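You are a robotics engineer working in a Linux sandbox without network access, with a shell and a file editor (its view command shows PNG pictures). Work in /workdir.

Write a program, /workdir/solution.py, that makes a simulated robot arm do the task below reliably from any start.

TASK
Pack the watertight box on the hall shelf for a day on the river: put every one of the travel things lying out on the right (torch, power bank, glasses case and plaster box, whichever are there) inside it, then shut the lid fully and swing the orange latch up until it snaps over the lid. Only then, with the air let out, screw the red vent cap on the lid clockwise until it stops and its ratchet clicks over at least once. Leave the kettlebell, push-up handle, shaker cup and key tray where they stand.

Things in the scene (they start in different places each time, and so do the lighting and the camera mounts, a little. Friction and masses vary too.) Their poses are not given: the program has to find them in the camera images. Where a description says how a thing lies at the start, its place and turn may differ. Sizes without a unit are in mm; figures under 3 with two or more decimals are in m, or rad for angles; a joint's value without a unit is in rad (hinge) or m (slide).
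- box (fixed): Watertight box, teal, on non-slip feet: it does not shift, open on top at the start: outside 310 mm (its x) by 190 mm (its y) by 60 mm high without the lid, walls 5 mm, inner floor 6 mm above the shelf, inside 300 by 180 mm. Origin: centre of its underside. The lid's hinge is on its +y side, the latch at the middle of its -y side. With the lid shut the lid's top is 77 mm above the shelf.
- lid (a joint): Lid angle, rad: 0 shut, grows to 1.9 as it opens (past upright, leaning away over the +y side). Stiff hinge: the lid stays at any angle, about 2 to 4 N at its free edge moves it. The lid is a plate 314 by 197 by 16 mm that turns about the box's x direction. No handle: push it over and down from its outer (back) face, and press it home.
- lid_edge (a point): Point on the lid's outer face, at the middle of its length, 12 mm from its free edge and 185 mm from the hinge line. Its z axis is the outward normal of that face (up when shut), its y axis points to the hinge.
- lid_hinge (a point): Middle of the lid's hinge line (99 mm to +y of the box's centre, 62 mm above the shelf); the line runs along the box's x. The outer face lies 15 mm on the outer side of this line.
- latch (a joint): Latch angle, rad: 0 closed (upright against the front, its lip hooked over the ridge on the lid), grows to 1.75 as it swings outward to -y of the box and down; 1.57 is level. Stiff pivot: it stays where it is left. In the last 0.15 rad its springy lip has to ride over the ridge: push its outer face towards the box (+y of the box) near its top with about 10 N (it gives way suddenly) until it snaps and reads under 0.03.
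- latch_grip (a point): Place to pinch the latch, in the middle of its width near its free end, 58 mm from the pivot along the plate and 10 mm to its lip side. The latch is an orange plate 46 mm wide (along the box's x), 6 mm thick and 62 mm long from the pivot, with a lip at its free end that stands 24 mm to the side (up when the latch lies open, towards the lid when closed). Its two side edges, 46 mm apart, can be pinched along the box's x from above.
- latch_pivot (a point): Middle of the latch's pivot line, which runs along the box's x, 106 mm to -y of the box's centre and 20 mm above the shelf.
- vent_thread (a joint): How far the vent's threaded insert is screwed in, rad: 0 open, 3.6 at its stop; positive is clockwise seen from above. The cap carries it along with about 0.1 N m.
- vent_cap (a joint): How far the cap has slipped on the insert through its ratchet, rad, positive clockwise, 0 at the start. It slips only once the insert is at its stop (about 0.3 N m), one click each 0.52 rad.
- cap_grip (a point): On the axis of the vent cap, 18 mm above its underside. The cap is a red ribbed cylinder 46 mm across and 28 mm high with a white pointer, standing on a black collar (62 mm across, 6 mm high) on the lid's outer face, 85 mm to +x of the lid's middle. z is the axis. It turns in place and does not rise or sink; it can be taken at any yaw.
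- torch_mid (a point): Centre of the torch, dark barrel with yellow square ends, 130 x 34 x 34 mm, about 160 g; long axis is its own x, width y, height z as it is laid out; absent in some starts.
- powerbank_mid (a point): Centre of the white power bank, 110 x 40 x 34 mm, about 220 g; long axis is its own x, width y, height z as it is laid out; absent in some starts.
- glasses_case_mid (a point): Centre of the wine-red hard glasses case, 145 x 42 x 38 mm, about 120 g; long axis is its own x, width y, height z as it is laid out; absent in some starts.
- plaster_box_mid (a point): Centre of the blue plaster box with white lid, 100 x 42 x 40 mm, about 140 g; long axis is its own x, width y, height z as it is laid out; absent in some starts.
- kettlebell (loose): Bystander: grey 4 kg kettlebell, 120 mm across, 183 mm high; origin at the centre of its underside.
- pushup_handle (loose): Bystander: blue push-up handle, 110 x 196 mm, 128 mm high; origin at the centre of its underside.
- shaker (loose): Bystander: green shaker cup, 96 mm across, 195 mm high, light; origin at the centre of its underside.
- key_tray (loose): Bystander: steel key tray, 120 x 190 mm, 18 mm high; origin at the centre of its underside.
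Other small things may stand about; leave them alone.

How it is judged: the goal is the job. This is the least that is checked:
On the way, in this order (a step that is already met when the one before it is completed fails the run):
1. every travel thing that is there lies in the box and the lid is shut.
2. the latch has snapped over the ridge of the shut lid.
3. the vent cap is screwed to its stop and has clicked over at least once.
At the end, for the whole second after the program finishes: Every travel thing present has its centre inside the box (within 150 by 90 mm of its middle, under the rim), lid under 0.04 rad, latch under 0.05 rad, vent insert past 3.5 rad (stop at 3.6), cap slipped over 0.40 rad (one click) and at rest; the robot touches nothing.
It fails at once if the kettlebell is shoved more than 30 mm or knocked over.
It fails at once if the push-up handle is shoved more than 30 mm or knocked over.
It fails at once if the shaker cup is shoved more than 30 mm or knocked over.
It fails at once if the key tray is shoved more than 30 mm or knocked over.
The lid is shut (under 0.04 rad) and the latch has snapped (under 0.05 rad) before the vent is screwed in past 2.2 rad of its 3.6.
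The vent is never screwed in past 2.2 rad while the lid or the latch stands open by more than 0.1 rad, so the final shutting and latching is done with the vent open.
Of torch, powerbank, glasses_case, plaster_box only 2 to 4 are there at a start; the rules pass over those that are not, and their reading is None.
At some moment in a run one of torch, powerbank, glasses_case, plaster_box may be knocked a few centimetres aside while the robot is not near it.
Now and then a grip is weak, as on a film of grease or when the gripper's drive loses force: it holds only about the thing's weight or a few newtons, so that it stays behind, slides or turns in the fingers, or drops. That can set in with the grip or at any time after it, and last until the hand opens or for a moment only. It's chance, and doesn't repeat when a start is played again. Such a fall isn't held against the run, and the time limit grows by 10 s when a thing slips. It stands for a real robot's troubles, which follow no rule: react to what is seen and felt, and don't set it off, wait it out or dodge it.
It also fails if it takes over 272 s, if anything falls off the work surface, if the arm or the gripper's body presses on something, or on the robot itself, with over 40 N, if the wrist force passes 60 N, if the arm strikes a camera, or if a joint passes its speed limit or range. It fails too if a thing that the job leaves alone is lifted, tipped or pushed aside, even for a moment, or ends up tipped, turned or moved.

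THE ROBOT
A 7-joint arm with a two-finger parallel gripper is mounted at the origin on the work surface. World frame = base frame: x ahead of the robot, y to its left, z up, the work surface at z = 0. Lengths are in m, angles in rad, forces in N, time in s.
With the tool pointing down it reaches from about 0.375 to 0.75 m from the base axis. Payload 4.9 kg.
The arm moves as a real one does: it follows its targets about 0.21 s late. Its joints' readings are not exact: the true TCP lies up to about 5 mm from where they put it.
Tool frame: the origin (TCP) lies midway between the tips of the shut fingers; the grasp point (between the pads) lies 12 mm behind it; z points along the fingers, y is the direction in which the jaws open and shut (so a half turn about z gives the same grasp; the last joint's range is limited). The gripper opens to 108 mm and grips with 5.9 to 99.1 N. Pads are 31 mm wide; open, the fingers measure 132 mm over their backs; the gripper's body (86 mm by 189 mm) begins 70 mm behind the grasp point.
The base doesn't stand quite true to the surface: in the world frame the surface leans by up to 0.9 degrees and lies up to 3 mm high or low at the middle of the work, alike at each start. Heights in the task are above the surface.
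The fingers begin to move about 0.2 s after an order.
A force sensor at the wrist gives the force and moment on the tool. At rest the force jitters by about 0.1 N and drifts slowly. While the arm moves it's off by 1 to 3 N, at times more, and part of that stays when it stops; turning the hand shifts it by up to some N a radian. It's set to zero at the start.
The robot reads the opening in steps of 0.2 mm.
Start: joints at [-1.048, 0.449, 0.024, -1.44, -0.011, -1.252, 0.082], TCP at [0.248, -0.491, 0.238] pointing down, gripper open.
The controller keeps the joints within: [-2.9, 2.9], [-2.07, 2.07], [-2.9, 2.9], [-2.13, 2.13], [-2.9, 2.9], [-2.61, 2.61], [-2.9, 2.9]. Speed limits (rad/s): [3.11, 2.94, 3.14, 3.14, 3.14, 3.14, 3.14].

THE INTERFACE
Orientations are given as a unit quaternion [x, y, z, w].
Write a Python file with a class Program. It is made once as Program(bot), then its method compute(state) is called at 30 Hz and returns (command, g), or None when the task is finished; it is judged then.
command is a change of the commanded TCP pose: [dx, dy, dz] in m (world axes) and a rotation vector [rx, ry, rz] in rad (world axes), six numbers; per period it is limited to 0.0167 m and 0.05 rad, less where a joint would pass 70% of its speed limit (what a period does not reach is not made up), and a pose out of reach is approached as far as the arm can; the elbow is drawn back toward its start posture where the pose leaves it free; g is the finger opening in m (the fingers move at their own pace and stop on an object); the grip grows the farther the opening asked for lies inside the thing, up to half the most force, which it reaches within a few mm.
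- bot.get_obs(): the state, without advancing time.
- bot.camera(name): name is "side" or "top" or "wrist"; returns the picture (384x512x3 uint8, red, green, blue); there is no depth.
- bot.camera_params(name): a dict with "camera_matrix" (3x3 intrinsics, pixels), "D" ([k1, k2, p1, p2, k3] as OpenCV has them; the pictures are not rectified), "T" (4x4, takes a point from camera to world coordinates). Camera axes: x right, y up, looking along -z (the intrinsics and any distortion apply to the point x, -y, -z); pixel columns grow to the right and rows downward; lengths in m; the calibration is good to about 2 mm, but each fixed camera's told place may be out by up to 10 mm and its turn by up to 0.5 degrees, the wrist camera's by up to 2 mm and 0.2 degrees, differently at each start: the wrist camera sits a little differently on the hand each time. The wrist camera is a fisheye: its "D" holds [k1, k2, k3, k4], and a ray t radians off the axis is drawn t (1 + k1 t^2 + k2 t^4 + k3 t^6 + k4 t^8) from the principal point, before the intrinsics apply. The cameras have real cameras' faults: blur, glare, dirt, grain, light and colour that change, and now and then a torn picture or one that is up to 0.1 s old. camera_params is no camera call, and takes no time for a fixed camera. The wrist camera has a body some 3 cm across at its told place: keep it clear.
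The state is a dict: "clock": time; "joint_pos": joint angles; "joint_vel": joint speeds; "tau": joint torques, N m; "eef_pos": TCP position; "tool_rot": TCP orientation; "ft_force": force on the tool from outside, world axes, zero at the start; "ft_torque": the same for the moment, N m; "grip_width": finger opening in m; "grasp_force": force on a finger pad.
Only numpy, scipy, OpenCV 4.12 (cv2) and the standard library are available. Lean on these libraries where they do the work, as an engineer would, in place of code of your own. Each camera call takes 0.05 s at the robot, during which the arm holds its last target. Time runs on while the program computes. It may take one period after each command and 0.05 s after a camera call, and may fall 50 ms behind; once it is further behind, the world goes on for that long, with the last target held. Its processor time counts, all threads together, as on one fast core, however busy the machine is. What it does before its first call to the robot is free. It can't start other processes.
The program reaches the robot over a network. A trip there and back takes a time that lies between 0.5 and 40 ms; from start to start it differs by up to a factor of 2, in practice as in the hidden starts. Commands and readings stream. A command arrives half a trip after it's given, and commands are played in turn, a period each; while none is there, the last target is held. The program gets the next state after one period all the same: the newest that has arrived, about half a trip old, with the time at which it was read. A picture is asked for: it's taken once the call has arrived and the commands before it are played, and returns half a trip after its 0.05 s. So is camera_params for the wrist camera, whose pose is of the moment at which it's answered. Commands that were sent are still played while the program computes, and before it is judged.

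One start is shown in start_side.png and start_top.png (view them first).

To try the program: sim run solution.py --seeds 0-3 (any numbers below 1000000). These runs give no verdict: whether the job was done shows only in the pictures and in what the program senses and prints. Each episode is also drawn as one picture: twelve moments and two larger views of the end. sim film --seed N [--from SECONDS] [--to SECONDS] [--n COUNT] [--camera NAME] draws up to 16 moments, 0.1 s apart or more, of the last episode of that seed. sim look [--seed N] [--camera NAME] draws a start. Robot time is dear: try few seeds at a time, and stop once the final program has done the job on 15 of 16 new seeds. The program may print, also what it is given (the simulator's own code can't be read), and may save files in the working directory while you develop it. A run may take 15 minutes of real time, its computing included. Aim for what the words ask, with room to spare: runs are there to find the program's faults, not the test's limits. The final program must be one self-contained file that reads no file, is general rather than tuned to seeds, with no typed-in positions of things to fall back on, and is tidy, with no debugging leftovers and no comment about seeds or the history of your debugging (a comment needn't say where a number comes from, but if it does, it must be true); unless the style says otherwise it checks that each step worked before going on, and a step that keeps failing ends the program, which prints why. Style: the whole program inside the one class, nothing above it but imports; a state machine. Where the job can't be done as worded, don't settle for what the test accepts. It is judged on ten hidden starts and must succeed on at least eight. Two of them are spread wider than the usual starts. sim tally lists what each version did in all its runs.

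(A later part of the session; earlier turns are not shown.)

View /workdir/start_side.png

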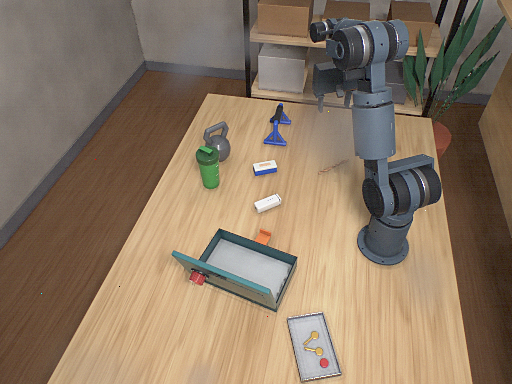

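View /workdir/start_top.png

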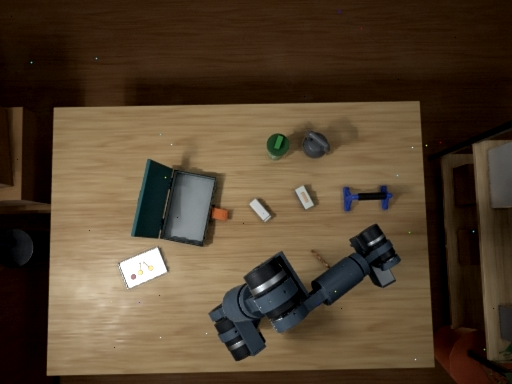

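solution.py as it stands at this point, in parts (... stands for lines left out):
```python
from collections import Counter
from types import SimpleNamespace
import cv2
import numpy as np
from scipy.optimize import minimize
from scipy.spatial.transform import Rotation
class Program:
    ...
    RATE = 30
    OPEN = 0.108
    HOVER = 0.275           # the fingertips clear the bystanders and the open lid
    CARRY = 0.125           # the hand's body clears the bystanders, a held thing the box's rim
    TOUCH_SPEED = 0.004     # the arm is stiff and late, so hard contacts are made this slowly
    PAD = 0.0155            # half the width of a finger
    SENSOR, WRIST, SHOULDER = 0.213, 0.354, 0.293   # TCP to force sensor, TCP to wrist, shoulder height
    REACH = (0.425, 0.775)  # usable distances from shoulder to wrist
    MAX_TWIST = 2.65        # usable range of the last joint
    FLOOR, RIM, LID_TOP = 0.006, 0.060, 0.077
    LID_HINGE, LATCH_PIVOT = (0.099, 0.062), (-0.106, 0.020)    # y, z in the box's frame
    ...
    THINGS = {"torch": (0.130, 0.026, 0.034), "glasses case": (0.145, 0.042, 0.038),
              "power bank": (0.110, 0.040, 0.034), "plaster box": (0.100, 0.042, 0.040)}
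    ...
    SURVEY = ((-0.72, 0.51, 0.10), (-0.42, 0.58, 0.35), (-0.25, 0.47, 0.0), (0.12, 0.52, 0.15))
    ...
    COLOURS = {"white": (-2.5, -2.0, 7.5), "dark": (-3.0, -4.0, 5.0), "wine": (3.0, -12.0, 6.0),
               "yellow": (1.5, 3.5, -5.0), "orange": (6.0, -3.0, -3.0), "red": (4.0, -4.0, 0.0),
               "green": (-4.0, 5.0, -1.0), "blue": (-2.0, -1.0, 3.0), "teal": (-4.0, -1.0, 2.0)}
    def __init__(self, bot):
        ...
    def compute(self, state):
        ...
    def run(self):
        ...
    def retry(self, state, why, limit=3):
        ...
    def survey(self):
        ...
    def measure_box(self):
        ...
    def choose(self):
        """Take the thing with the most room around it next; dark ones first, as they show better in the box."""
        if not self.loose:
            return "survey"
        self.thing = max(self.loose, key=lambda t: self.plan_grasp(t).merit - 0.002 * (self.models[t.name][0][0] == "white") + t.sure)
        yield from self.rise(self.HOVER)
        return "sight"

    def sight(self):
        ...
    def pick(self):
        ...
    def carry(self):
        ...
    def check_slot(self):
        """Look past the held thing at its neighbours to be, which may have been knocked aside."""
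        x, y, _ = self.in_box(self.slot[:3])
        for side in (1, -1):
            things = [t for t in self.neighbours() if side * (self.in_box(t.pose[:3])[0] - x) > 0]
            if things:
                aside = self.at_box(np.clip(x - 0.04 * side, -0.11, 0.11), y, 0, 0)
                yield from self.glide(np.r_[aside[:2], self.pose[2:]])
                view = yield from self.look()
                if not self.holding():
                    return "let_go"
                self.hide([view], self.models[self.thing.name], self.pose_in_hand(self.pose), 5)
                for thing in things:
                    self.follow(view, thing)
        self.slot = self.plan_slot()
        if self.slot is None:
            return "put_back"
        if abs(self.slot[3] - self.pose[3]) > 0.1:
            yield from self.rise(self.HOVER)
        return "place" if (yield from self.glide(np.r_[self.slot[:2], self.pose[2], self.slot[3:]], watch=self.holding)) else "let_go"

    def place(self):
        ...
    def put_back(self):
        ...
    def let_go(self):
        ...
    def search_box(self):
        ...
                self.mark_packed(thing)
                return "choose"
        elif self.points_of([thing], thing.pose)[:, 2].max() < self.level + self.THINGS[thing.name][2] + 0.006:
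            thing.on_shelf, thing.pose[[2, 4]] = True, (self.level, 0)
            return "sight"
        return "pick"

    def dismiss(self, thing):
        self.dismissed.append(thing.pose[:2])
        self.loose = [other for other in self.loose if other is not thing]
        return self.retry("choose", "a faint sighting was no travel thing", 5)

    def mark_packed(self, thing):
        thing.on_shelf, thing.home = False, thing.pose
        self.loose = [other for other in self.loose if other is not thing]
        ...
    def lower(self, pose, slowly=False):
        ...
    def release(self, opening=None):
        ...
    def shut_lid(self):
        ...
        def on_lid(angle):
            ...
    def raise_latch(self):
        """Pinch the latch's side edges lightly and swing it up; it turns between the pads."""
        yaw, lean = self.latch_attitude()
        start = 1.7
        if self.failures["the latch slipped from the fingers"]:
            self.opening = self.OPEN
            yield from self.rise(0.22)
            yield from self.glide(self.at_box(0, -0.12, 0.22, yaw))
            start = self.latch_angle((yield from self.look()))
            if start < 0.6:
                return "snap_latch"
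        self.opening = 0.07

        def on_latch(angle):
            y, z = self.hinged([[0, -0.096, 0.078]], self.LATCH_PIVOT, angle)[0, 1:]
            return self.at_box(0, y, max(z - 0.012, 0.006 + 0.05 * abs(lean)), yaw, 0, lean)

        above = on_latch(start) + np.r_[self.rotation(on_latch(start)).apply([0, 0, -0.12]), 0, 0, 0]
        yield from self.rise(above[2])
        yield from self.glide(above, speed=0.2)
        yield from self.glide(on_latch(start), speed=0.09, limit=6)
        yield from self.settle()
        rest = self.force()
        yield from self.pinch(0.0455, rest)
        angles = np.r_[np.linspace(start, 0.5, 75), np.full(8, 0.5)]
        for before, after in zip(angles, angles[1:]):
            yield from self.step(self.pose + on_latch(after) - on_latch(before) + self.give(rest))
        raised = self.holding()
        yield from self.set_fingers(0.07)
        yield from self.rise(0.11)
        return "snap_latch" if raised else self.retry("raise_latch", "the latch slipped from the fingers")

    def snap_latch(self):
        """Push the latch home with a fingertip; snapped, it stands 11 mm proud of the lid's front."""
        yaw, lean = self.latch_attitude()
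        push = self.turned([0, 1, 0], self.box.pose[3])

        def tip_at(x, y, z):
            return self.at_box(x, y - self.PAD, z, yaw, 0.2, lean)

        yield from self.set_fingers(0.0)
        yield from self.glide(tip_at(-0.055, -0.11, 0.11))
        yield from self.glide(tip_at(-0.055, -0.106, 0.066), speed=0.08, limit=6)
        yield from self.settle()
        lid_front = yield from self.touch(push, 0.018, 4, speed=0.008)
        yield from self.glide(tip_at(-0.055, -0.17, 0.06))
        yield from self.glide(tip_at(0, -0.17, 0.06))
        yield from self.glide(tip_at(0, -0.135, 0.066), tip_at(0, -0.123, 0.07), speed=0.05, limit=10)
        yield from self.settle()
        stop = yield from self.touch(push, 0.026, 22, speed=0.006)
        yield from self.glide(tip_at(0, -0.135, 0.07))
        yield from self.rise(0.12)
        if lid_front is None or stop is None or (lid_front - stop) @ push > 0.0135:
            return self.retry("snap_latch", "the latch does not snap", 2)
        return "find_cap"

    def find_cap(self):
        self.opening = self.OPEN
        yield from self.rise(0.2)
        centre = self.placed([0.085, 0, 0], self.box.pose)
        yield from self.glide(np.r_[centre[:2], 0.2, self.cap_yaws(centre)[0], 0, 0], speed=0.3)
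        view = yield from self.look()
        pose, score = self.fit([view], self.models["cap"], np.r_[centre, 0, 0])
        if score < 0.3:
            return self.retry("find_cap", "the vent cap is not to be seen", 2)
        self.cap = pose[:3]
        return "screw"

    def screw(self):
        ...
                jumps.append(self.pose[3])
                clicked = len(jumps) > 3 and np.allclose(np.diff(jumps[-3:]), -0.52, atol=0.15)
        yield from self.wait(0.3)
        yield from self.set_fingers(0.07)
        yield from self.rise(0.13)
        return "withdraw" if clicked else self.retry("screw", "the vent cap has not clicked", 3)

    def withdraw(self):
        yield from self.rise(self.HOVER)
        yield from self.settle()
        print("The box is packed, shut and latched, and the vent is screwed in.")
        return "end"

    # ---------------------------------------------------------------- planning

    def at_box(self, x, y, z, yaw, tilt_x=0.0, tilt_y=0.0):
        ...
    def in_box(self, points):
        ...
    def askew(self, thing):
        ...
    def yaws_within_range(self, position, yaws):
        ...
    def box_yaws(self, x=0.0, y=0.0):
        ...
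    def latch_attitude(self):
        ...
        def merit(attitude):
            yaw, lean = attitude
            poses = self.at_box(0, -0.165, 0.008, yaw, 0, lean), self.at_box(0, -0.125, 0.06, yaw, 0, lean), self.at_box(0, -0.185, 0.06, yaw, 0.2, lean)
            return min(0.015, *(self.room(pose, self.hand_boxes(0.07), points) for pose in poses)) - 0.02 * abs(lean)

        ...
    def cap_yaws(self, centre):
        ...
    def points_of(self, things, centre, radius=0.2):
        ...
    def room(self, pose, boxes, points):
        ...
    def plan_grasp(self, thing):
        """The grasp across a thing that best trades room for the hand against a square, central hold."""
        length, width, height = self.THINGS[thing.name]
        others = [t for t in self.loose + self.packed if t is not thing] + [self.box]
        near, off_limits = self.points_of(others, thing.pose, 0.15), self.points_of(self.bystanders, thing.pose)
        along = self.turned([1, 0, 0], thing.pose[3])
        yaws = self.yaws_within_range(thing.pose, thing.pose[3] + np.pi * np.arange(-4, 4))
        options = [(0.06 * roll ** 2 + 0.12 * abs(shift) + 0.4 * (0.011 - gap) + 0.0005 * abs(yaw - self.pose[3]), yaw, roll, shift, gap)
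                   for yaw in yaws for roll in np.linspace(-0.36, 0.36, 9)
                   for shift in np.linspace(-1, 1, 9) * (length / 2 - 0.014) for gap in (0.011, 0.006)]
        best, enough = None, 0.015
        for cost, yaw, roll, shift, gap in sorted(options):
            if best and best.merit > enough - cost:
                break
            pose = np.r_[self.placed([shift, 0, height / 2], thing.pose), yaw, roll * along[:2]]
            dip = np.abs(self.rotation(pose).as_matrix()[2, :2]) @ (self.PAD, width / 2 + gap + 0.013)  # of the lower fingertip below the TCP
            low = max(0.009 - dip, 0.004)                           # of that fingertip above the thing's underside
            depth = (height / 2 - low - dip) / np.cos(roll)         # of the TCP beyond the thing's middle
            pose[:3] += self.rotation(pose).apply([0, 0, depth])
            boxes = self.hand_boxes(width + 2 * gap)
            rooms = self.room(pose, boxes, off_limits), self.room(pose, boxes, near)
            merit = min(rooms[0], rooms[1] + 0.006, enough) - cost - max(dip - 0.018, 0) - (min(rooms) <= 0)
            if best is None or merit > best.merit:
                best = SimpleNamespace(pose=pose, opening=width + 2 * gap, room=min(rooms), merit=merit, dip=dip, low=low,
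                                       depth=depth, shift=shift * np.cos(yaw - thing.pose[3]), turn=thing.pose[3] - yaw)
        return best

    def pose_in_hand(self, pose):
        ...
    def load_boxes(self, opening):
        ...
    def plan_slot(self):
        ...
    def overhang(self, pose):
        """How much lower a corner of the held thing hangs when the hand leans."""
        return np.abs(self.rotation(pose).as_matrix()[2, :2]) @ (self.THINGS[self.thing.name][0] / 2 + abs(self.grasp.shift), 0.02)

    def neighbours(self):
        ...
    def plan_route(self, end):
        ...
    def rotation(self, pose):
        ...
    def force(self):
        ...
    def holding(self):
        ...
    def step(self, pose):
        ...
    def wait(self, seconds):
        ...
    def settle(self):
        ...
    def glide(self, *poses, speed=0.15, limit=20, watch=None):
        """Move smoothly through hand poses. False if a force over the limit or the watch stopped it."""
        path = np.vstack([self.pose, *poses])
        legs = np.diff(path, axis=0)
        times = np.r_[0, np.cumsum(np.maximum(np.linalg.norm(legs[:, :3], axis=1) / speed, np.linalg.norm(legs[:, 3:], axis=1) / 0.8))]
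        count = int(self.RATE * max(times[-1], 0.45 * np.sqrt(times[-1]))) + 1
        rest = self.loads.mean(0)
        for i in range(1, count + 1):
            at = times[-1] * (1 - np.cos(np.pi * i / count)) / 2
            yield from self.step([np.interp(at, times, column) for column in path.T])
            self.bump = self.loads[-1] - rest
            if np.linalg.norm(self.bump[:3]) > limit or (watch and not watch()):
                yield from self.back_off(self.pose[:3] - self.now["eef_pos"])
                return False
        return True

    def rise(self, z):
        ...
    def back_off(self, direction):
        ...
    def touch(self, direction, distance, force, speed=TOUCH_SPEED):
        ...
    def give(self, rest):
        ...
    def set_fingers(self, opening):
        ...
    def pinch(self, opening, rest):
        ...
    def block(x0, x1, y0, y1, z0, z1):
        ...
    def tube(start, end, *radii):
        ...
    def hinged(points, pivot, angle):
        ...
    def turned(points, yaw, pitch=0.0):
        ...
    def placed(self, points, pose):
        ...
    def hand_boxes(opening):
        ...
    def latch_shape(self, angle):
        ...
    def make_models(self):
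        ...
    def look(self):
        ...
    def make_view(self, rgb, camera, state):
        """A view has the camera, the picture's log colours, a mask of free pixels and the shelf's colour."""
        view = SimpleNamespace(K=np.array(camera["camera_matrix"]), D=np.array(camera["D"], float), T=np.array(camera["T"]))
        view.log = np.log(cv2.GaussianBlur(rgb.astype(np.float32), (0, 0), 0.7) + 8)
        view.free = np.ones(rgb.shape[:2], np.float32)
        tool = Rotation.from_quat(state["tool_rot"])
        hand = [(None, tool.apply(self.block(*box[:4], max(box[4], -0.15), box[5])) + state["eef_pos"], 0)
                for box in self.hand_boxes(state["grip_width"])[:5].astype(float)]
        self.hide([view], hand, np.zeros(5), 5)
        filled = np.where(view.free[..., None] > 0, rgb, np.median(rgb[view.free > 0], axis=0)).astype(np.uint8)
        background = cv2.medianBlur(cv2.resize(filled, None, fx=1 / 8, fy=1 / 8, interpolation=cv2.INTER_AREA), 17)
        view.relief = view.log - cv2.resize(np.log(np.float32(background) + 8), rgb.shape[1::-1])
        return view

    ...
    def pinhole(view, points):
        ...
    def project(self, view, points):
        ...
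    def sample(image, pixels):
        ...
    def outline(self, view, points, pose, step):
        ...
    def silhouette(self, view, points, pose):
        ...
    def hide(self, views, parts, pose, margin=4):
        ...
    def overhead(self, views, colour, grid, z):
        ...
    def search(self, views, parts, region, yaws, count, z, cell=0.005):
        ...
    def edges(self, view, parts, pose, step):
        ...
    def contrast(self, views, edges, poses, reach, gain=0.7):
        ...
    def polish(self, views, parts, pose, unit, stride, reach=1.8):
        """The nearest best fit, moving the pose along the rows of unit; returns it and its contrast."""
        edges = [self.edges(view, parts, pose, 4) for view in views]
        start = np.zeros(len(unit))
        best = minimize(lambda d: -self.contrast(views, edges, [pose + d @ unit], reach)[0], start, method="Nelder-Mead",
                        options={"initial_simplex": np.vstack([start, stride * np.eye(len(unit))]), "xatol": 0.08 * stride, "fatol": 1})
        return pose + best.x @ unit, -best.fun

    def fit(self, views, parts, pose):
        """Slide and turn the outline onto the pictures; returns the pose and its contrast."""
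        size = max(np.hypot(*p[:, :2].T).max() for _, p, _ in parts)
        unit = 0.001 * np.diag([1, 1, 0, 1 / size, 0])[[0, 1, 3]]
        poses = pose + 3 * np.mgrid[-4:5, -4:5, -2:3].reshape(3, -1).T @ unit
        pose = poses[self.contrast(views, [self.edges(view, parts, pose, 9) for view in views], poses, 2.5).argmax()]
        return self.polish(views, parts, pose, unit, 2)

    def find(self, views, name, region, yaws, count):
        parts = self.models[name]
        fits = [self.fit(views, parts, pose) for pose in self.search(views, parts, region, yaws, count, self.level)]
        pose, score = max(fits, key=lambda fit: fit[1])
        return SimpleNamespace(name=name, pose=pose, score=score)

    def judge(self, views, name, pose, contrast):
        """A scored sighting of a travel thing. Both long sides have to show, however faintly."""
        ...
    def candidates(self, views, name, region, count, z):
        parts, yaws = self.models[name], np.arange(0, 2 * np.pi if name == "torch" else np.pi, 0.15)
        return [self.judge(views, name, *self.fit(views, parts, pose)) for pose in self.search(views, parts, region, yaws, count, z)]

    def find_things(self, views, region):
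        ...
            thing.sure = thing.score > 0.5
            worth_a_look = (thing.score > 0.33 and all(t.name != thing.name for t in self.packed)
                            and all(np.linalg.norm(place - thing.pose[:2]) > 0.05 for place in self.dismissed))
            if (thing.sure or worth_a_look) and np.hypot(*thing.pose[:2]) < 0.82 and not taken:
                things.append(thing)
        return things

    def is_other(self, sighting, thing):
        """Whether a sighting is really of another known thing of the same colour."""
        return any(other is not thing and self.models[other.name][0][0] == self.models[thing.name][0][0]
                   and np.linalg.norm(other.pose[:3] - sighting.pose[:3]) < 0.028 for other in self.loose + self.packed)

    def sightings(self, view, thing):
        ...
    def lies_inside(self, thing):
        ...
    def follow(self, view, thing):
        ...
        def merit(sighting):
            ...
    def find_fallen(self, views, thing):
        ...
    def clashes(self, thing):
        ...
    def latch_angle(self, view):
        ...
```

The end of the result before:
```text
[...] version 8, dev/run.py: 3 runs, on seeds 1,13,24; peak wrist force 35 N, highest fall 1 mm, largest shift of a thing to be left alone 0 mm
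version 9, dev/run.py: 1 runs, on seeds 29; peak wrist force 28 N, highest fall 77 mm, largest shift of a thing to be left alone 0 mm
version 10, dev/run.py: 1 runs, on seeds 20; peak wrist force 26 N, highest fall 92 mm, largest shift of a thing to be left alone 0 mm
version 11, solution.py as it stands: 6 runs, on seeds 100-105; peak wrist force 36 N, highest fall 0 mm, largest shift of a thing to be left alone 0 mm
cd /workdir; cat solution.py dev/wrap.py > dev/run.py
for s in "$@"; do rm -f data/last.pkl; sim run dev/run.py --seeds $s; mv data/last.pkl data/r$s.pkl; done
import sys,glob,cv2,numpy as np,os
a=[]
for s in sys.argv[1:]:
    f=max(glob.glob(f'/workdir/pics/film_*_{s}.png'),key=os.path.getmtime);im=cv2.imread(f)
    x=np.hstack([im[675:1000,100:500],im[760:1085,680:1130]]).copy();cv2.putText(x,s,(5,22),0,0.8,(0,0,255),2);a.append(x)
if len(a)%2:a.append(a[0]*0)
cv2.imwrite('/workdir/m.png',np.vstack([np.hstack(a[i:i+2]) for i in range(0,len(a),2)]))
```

```bash
cd /workdir && cat -n solution.py | sed -n 703,800p; cat -n solution.py | sed -n 998,1060p; awk 'length>130{print FILENAME": "FNR": "length}' solution.py
```

```text
   703	
   704	    def touch(self, direction, distance, force, speed=TOUCH_SPEED):
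   705	        """Creep on until a force resists; returns where, or None if nothing did."""
   706	        rest, direction = self.force(), np.array(direction, float)
   707	        for _ in range(int(distance / speed * self.RATE)):
   708	            yield from self.step(self.pose + np.r_[direction * speed / self.RATE, 0, 0, 0])
   709	            if (rest - self.loads[-1, :3]) @ direction > force:
   710	                where = np.array(self.now["eef_pos"])
   711	                yield from self.back_off(direction)
   712	                return where
   713	        return None
   714	
   715	    def give(self, rest):
   716	        """One period's motion that gives way to the force on the hand."""
   717	        force = self.loads[-1, :3] - rest
   718	        return np.r_[(force - np.clip(force, -1.5, 1.5)) * (0.0004, 0.0004, 0.0001) / self.RATE, 0, 0, 0]
   719	
   720	    def set_fingers(self, opening):
   721	        """Move the fingers and wait until they stand."""
   722	        self.opening = opening
   723	        yield from self.wait(0.35)
   724	        for _ in range(15):
   725	            before = self.now["grip_width"]
   726	            yield from self.wait(0.1)
   727	            if abs(self.now["grip_width"] - before) < 0.0003:
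   728	                return
   729	
   730	    def pinch(self, opening, rest):
   731	        """Close slowly on a fixed thing, letting it centre the hand."""
   732	        yield from self.set_fingers(opening + 0.011)
   733	        for self.opening in np.r_[np.linspace(self.opening, opening, 40), np.full(15, opening)]:
   734	            yield from self.step(self.pose + self.give(rest))
   735	
   736	    # ---------------------------------------------------------------- shapes
   737	
   738	    @staticmethod
   739	    def block(x0, x1, y0, y1, z0, z1):
   740	        """Points on the faces of a cuboid."""
   741	        lo, hi = np.array([x0, y0, z0]), np.array([x1, y1, z1])
   742	        axes = [np.linspace(a, b, int((b - a) / 0.011) + 2) for a, b in zip(lo, hi)]
   743	        points = np.stack(np.meshgrid(*axes), -1).reshape(-1, 3)
   744	        return points[((points == lo) | (points == hi)).any(1)]
   745	
   746	    @staticmethod
   747	    def tube(start, end, *radii):
   748	        """Points on a round body whose radius runs through the radii from start to end."""
   749	        start, end = np.array(start, float), np.array(end, float)
   750	        turn = np.linspace(0, 2 * np.pi, 24, endpoint=False)
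   751	        ring = np.c_[np.cos(turn), np.sin(turn)] @ np.linalg.svd([end - start])[2][1:]
   752	        share = np.linspace(0, 1, int(np.linalg.norm(end - start) / 0.01) + 2)
   753	        radius = np.interp(share, np.linspace(0, 1, len(radii)), radii)
   754	        return np.vstack([start + s * (end - start) + r * ring for s, r in zip(share, radius)])
   755	
   756	    @staticmethod
   757	    def hinged(points, pivot, angle):
   758	        """Points turned about the line along x through the pivot (y, z)."""
   759	        return Rotation.from_euler("x", angle).apply(points - np.r_[0, pivot]) + np.r_[0, pivot]
   760	
   761	    @staticmethod
   762	    def turned(points, yaw, pitch=0.0):
   763	        c, s, cp, sp = np.cos(yaw), np.sin(yaw), np.cos(pitch), np.sin(pitch)
   764	        return np.asarray(points) @ np.array([[c * cp, s * cp, -sp], [-s, c, 0], [c * sp, s * sp, cp]])
   765	
   766	    def placed(self, points, pose):
   767	        """Points of a thing's frame in the world."""
   768	        return self.turned(points, *pose[3:]) + pose[:3]
   769	
   770	    @staticmethod
   771	    def hand_boxes(opening):
   772	        """Fingers, their carriages, body, wrist and camera as (x0, x1, y0, y1, z0, z1) in the tool frame."""
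   773	        half = opening / 2
   774	        return np.float32([[-0.016, 0.016, half, half + 0.013, -0.082, 0], [-0.016, 0.016, -half - 0.013, -half, -0.082, 0],
   775	                           [-0.016, 0.016, half, half + 0.04, -0.082, -0.068], [-0.016, 0.016, -half - 0.04, -half, -0.082, -0.068],
   776	                           [-0.066, 0.023, -0.095, 0.095, -0.3, -0.082],
   777	                           [0, 0.045, -0.045, 0.045, -0.3, -0.15], [0, 0.103, -0.02, 0.02, -0.3, -0.168]])
   778	
   779	    def latch_shape(self, angle):
   780	        plate = self.block(-0.023, 0.023, -0.109, -0.103, 0.020, 0.082)
   781	        lip = self.block(-0.023, 0.023, -0.109, -0.082, 0.082, 0.087)
   782	        return self.hinged(np.vstack([plate, lip]), self.LATCH_PIVOT, angle)
   783	
   784	    def make_models(self):
   785	        """Each thing as convex parts: (colour or None, surface points, height at which to look for it)."""
   786	        block, tube = self.block, self.tube
   787	        lid = block(-0.157, 0.157, -0.098, 0.099, 0.061, 0.077)
   788	        open_lid = (None, np.vstack([self.hinged(lid, self.LID_HINGE, -a) for a in (1.55, 1.95)]), 0.15)
   789	        latch = ("orange", self.latch_shape(1.7), 0.02)
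   790	        ball = 0.06 * np.sqrt(1 - np.linspace(-0.98, 0.98, 13) ** 2)
   791	        ends = (-0.086, 0.086)
   792	        return {
   793	            "box": [*(("teal", block(-0.155, 0.155, y, y + 0.005, 0.006, 0.06), 0.055) for y in (-0.095, 0.09)),
   794	                    *(("teal", block(x, x + 0.005, -0.095, 0.095, 0.006, 0.06), 0.055) for x in (-0.155, 0.15)),
   795	                    latch, open_lid],
   796	            "box cover": [(None, block(-0.155, 0.155, -0.095, 0.095, 0, 0.06), 0.06), latch, open_lid],
   797	            "cap": [("red", tube((0, 0, 0.083), (0, 0, 0.111), 0.023), 0.11)],
   798	            "shaker": [("green", tube((0, 0, 0), (0, 0, 0.15), 0.037, 0.045), 0.1),
   799	                       ("green", tube((0, 0, 0.15), (0, 0, 0.175), 0.048), 0.17),
   800	                       (None, tube((0, 0, 0.175), (0, 0, 0.195), 0.035), 0.19)],
   998	
   999	    def follow(self, view, thing):
  1000	        """Update a thing's pose if the view shows it clearly."""
  1001	        def merit(sighting):
  1002	            change = sighting.pose - thing.pose
  1003	            return sighting.score - np.linalg.norm(change[:2]) - 0.15 * abs(np.sin(change[3]))
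  1004	
  1005	        best = max(self.sightings(view, thing), key=merit, default=None)
  1006	        if best and merit(best) > 0.3:
  1007	            thing.pose = best.pose
  1008	
  1009	    def find_fallen(self, views, thing):
  1010	        """The best sighting of a thing around the box: flat on a floor, or clearly better at another height or slope."""
  1011	        parts, (x, y) = self.models[thing.name], self.box.pose[:2]
  1012	        region, unit = (x - 0.22, x + 0.22, y - 0.24, y + 0.12), 0.001 * np.diag([1, 1, 2, 15, 30])
  1013	        flat, raised = (self.candidates(views, thing.name, region, count, self.level + z) for z, count in ((0.004, 12), (0.04, 6)))
  1014	        starts = sorted(flat + raised, key=lambda t: self.is_other(t, thing) - t.score)[:4]
  1015	        for start in starts:
  1016	            for pitch in (-0.45, 0, 0.45):
  1017	                pose, _ = self.polish(views, parts, start.pose + (0, 0, 0, 0, pitch), unit, 5, 3)
  1018	                raised.append(self.judge(views, thing.name, *self.polish(views, parts, pose, unit, 2)))
  1019	        for sighting in raised:
  1020	            sighting.score -= 0.06
  1021	        for sighting in flat + raised:
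  1022	            sighting.score -= self.is_other(sighting, thing) + 0.3 * self.clashes(sighting)
  1023	        return max(flat + raised, key=lambda t: t.score)
  1024	
  1025	    def clashes(self, thing):
  1026	        """Whether a thing would reach well into the shelf, a wall or a packed thing."""
  1027	        length, width, height = self.THINGS[thing.name]
  1028	        points = self.points_of([self.box] + self.packed, thing.pose, 0.09) - thing.pose[:3]
  1029	        local = points @ self.turned(np.eye(3), *thing.pose[3:]).T - (0, 0, height / 2)
  1030	        inside = (np.abs(local) < np.array([length, width, height]) / 2 - 0.007).all(1).any()
  1031	        return inside or self.points_of([thing], thing.pose)[:, 2].min() < self.level - 0.012
  1032	
  1033	    def latch_angle(self, view):
  1034	        angles = np.arange(0.1, 1.8, 0.1)
  1035	        shapes = [[("orange", self.latch_shape(angle), 0)] for angle in angles]
  1036	        return angles[np.argmax([self.contrast([view], [self.edges(view, parts, self.box.pose, 4)], [self.box.pose], 3) for parts in shapes])]
solution.py: 132: 134
solution.py: 238: 134
solution.py: 507: 153
solution.py: 544: 137
solution.py: 552: 142
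solution.py: 608: 131
solution.py: 682: 135
solution.py: 775: 132
solution.py: 941: 136
solution.py: 967: 133
solution.py: 1013: 131
solution.py: 1036: 142
```

```bash
cd /workdir && cp solution.py dev/v11.py && python3 - <<'EOF'
s=open('solution.py').read()
def rep(a,b):
    global s
    assert s.count(a)==1,(s.count(a),a)
    s=s.replace(a,b)
rep('''        self.thing = max(self.loose, key=lambda t: self.plan_grasp(t).merit - 0.002 * (self.models[t.name][0][0] == "white") + t.sure)
''','''        self.thing = max(self.loose, key=lambda t: t.sure + self.plan_grasp(t).merit - 0.002 * (self.colour(t) == "white"))
''')
rep('''        return "place" if (yield from self.glide(np.r_[self.slot[:2], self.pose[2], self.slot[3:]], watch=self.holding)) else "let_go"
''','''        arrived = yield from self.glide(np.r_[self.slot[:2], self.pose[2], self.slot[3:]], watch=self.holding)
        return "place" if arrived else "let_go"
''')
rep('''            poses = self.at_box(0, -0.165, 0.008, yaw, 0, lean), self.at_box(0, -0.125, 0.06, yaw, 0, lean), self.at_box(0, -0.185, 0.06, yaw, 0.2, lean)
''','''            stops = (-0.165, 0.008, 0), (-0.125, 0.06, 0), (-0.185, 0.06, 0.2)
            poses = [self.at_box(0, y, z, yaw, tilt, lean) for y, z, tilt in stops]
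''')
rep('''        options = [(0.06 * roll ** 2 + 0.12 * abs(shift) + 0.4 * (0.011 - gap) + 0.0005 * abs(yaw - self.pose[3]), yaw, roll, shift, gap)
''','''        options = [(0.06 * roll ** 2 + 0.12 * abs(shift) + 0.4 * (0.011 - gap) + 0.0005 * abs(yaw - self.pose[3]),
                    yaw, roll, shift, gap)
''')
rep('''            dip = np.abs(self.rotation(pose).as_matrix()[2, :2]) @ (self.PAD, width / 2 + gap + 0.013)  # of the lower fingertip below the TCP
''','''            dip = self.slopes(pose) @ (self.PAD, width / 2 + gap + 0.013)   # of the lower fingertip below the TCP
''')
rep('''        return np.abs(self.rotation(pose).as_matrix()[2, :2]) @ (self.THINGS[self.thing.name][0] / 2 + abs(self.grasp.shift), 0.02)
''','''        return self.slopes(pose) @ (self.THINGS[self.thing.name][0] / 2 + abs(self.grasp.shift), 0.02)

    def slopes(self, pose):
        """How steeply the hand's x and y axes stand."""
        return np.abs(self.rotation(pose).as_matrix()[2, :2])
''')
rep('''        times = np.r_[0, np.cumsum(np.maximum(np.linalg.norm(legs[:, :3], axis=1) / speed, np.linalg.norm(legs[:, 3:], axis=1) / 0.8))]
''','''        durations = np.maximum(np.linalg.norm(legs[:, :3], axis=1) / speed, np.linalg.norm(legs[:, 3:], axis=1) / 0.8)
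        times = np.r_[0, np.cumsum(durations)]
''')
rep('''        return np.float32([[-0.016, 0.016, half, half + 0.013, -0.082, 0], [-0.016, 0.016, -half - 0.013, -half, -0.082, 0],
                           [-0.016, 0.016, half, half + 0.04, -0.082, -0.068], [-0.016, 0.016, -half - 0.04, -half, -0.082, -0.068],
                           [-0.066, 0.023, -0.095, 0.095, -0.3, -0.082],
                           [0, 0.045, -0.045, 0.045, -0.3, -0.15], [0, 0.103, -0.02, 0.02, -0.3, -0.168]])
''','''        return np.float32([[-0.016, 0.016, half, half + 0.013, -0.082, 0],
                           [-0.016, 0.016, -half - 0.013, -half, -0.082, 0],
                           [-0.016, 0.016, half, half + 0.04, -0.082, -0.068],
                           [-0.016, 0.016, -half - 0.04, -half, -0.082, -0.068],
                           [-0.066, 0.023, -0.095, 0.095, -0.3, -0.082],
                           [0, 0.045, -0.045, 0.045, -0.3, -0.15],
                           [0, 0.103, -0.02, 0.02, -0.3, -0.168]])
''')
rep('''        best = minimize(lambda d: -self.contrast(views, edges, [pose + d @ unit], reach)[0], start, method="Nelder-Mead",
                        options={"initial_simplex": np.vstack([start, stride * np.eye(len(unit))]), "xatol": 0.08 * stride, "fatol": 1})
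''','''        simplex = np.vstack([start, stride * np.eye(len(unit))])
        best = minimize(lambda d: -self.contrast(views, edges, [pose + d @ unit], reach)[0], start, method="Nelder-Mead",
                        options={"initial_simplex": simplex, "xatol": 0.08 * stride, "fatol": 1})
''')
rep('''        parts, yaws = self.models[name], np.arange(0, 2 * np.pi if name == "torch" else np.pi, 0.15)
        return [self.judge(views, name, *self.fit(views, parts, pose)) for pose in self.search(views, parts, region, yaws, count, z)]
''','''        """Scored sightings of a travel thing lying flat at a height."""
        parts, yaws = self.models[name], np.arange(0, 2 * np.pi if name == "torch" else np.pi, 0.15)
        poses = self.search(views, parts, region, yaws, count, z)
        return [self.judge(views, name, *self.fit(views, parts, pose)) for pose in poses]
''')
rep('''        flat, raised = (self.candidates(views, thing.name, region, count, self.level + z) for z, count in ((0.004, 12), (0.04, 6)))
''','''        flat = self.candidates(views, thing.name, region, 12, self.level + 0.004)
        raised = self.candidates(views, thing.name, region, 6, self.level + 0.04)
''')
rep('''        angles = np.arange(0.1, 1.8, 0.1)
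        shapes = [[("orange", self.latch_shape(angle), 0)] for angle in angles]
        return angles[np.argmax([self.contrast([view], [self.edges(view, parts, self.box.pose, 4)], [self.box.pose], 3) for parts in shapes])]
''','''        """The angle at which the latch's outline fits the view best."""
        def merit(angle):
            edges = self.edges(view, [("orange", self.latch_shape(angle), 0)], self.box.pose, 4)
            return self.contrast([view], [edges], [self.box.pose], 3)[0]

        return max(np.arange(0.1, 1.8, 0.1), key=merit)
''')
rep('''other is not thing and self.models[other.name][0][0] == self.models[thing.name][0][0]''','''other is not thing and self.colour(other) == self.colour(thing)''')
rep('''    def is_other(self, sighting, thing):''','''    def colour(self, thing):
        return self.models[thing.name][0][0]

    def is_other(self, sighting, thing):''')
rep('''"""A view has the camera, the picture's log colours, a mask of free pixels and the shelf's colour."""''',
    '''"""A view has the camera, a mask of free pixels, and the log colours as they are and against their background."""''')
rep('''    def dismiss(self, thing):
''','''    def dismiss(self, thing):
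        """Forget a faint sighting that did not bear a closer look."""
''')
rep('''    def find_cap(self):
''','''    def find_cap(self):
        """Fit the vent cap from right above it."""
''')
rep('''    def withdraw(self):
''','''    def withdraw(self):
        """Lift the hand clear of everything."""
''')
rep('''    def find(self, views, name, region, yaws, count):
''','''    def find(self, views, name, region, yaws, count):
        """The best fit of a thing that stands on the shelf in the region."""
''')
# latch: yield more along z, and look at it again after any failure
rep('''    def give(self, rest):
        """One period's motion that gives way to the force on the hand."""
        force = self.loads[-1, :3] - rest
        return np.r_[(force - np.clip(force, -1.5, 1.5)) * (0.0004, 0.0004, 0.0001) / self.RATE, 0, 0, 0]
''','''    def give(self, rest, vertical=0.0001):
        """One period's motion that gives way to the force on the hand; the gains are in m/s per N."""
        force = self.loads[-1, :3] - rest
        return np.r_[(force - np.clip(force, -1.5, 1.5)) * (0.0004, 0.0004, vertical) / self.RATE, 0, 0, 0]
''')
rep('''on_latch(after) - on_latch(before) + self.give(rest))''','''on_latch(after) - on_latch(before) + self.give(rest, 0.0003))''')
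rep('''        if self.failures["the latch slipped from the fingers"]:
''','''        if any("latch" in why for why in self.failures):    # it may have been left part of the way up
''')
rep('''self.retry("snap_latch", "the latch does not snap", 2)''','''self.retry("raise_latch", "the latch does not snap", 2)''')
open('solution.py','w').write(s)
EOF
awk 'length>130{print FILENAME": "FNR": "length}' solution.py; python3 -m py_compile solution.py && python3 -m pyflakes solution.py 2>&1 | head; python3 - <<'EOF'
import re,sys,json
sys.path.insert(0,'/workdir')
import numpy as np, solution
class B:
    def get_obs(s): return {"eef_pos":[0.248,-0.491,0.238],"tool_rot":[1,0,0,0]}
p=solution.Program(B())
from types import SimpleNamespace as N
p.box=N(name="box",pose=np.array([0.55,0.2,0,0.1,0]))
p.bystanders=[N(name="shaker",pose=np.array([0.7,-0.1,0,0,0]))]
print(p.latch_attitude())
t=N(name="torch",pose=np.array([0.5,-0.3,0,0.3,0]),sure=True); p.loose=[t]; p.thing=t
p.grasp=p.plan_grasp(t); p.held=0.026; print(p.grasp, p.plan_slot(), p.colour(t))
v=p.make_view(np.random.rand(384,512,3)*255,{"camera_matrix":[[250,0,256],[0,250,192],[0,0,1.]],"D":[0,0,0,0],"T":np.array([[1,0,0,.55],[0,1,0,.1],[0,0,1,.4],[0,0,0,1.]])},{"tool_rot":[1,0,0,0],"eef_pos":np.array([.47,.1,.22]),"grip_width":.1})
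print(p.latch_angle(v), p.find_fallen([v],t).score)
EOF
```

```text
(np.float64(-1.4707963267948965), np.float64(0.0))
namespace(pose=array([ 0.5  , -0.3  ,  0.009,  0.3  ,  0.   ,  0.   ]), opening=0.048, room=np.float32(1.0), merit=np.float64(0.014849999999999999), dip=np.float64(4.531193156845208e-18), low=np.float64(0.008999999999999994), depth=np.float64(0.008000000000000002), shift=np.float64(0.0), turn=np.float64(0.0)) [ 0.65547044  0.21058234  0.015      -1.47079633  0.          0.        ] dark
0.30000000000000004 0.3702752628566356
```

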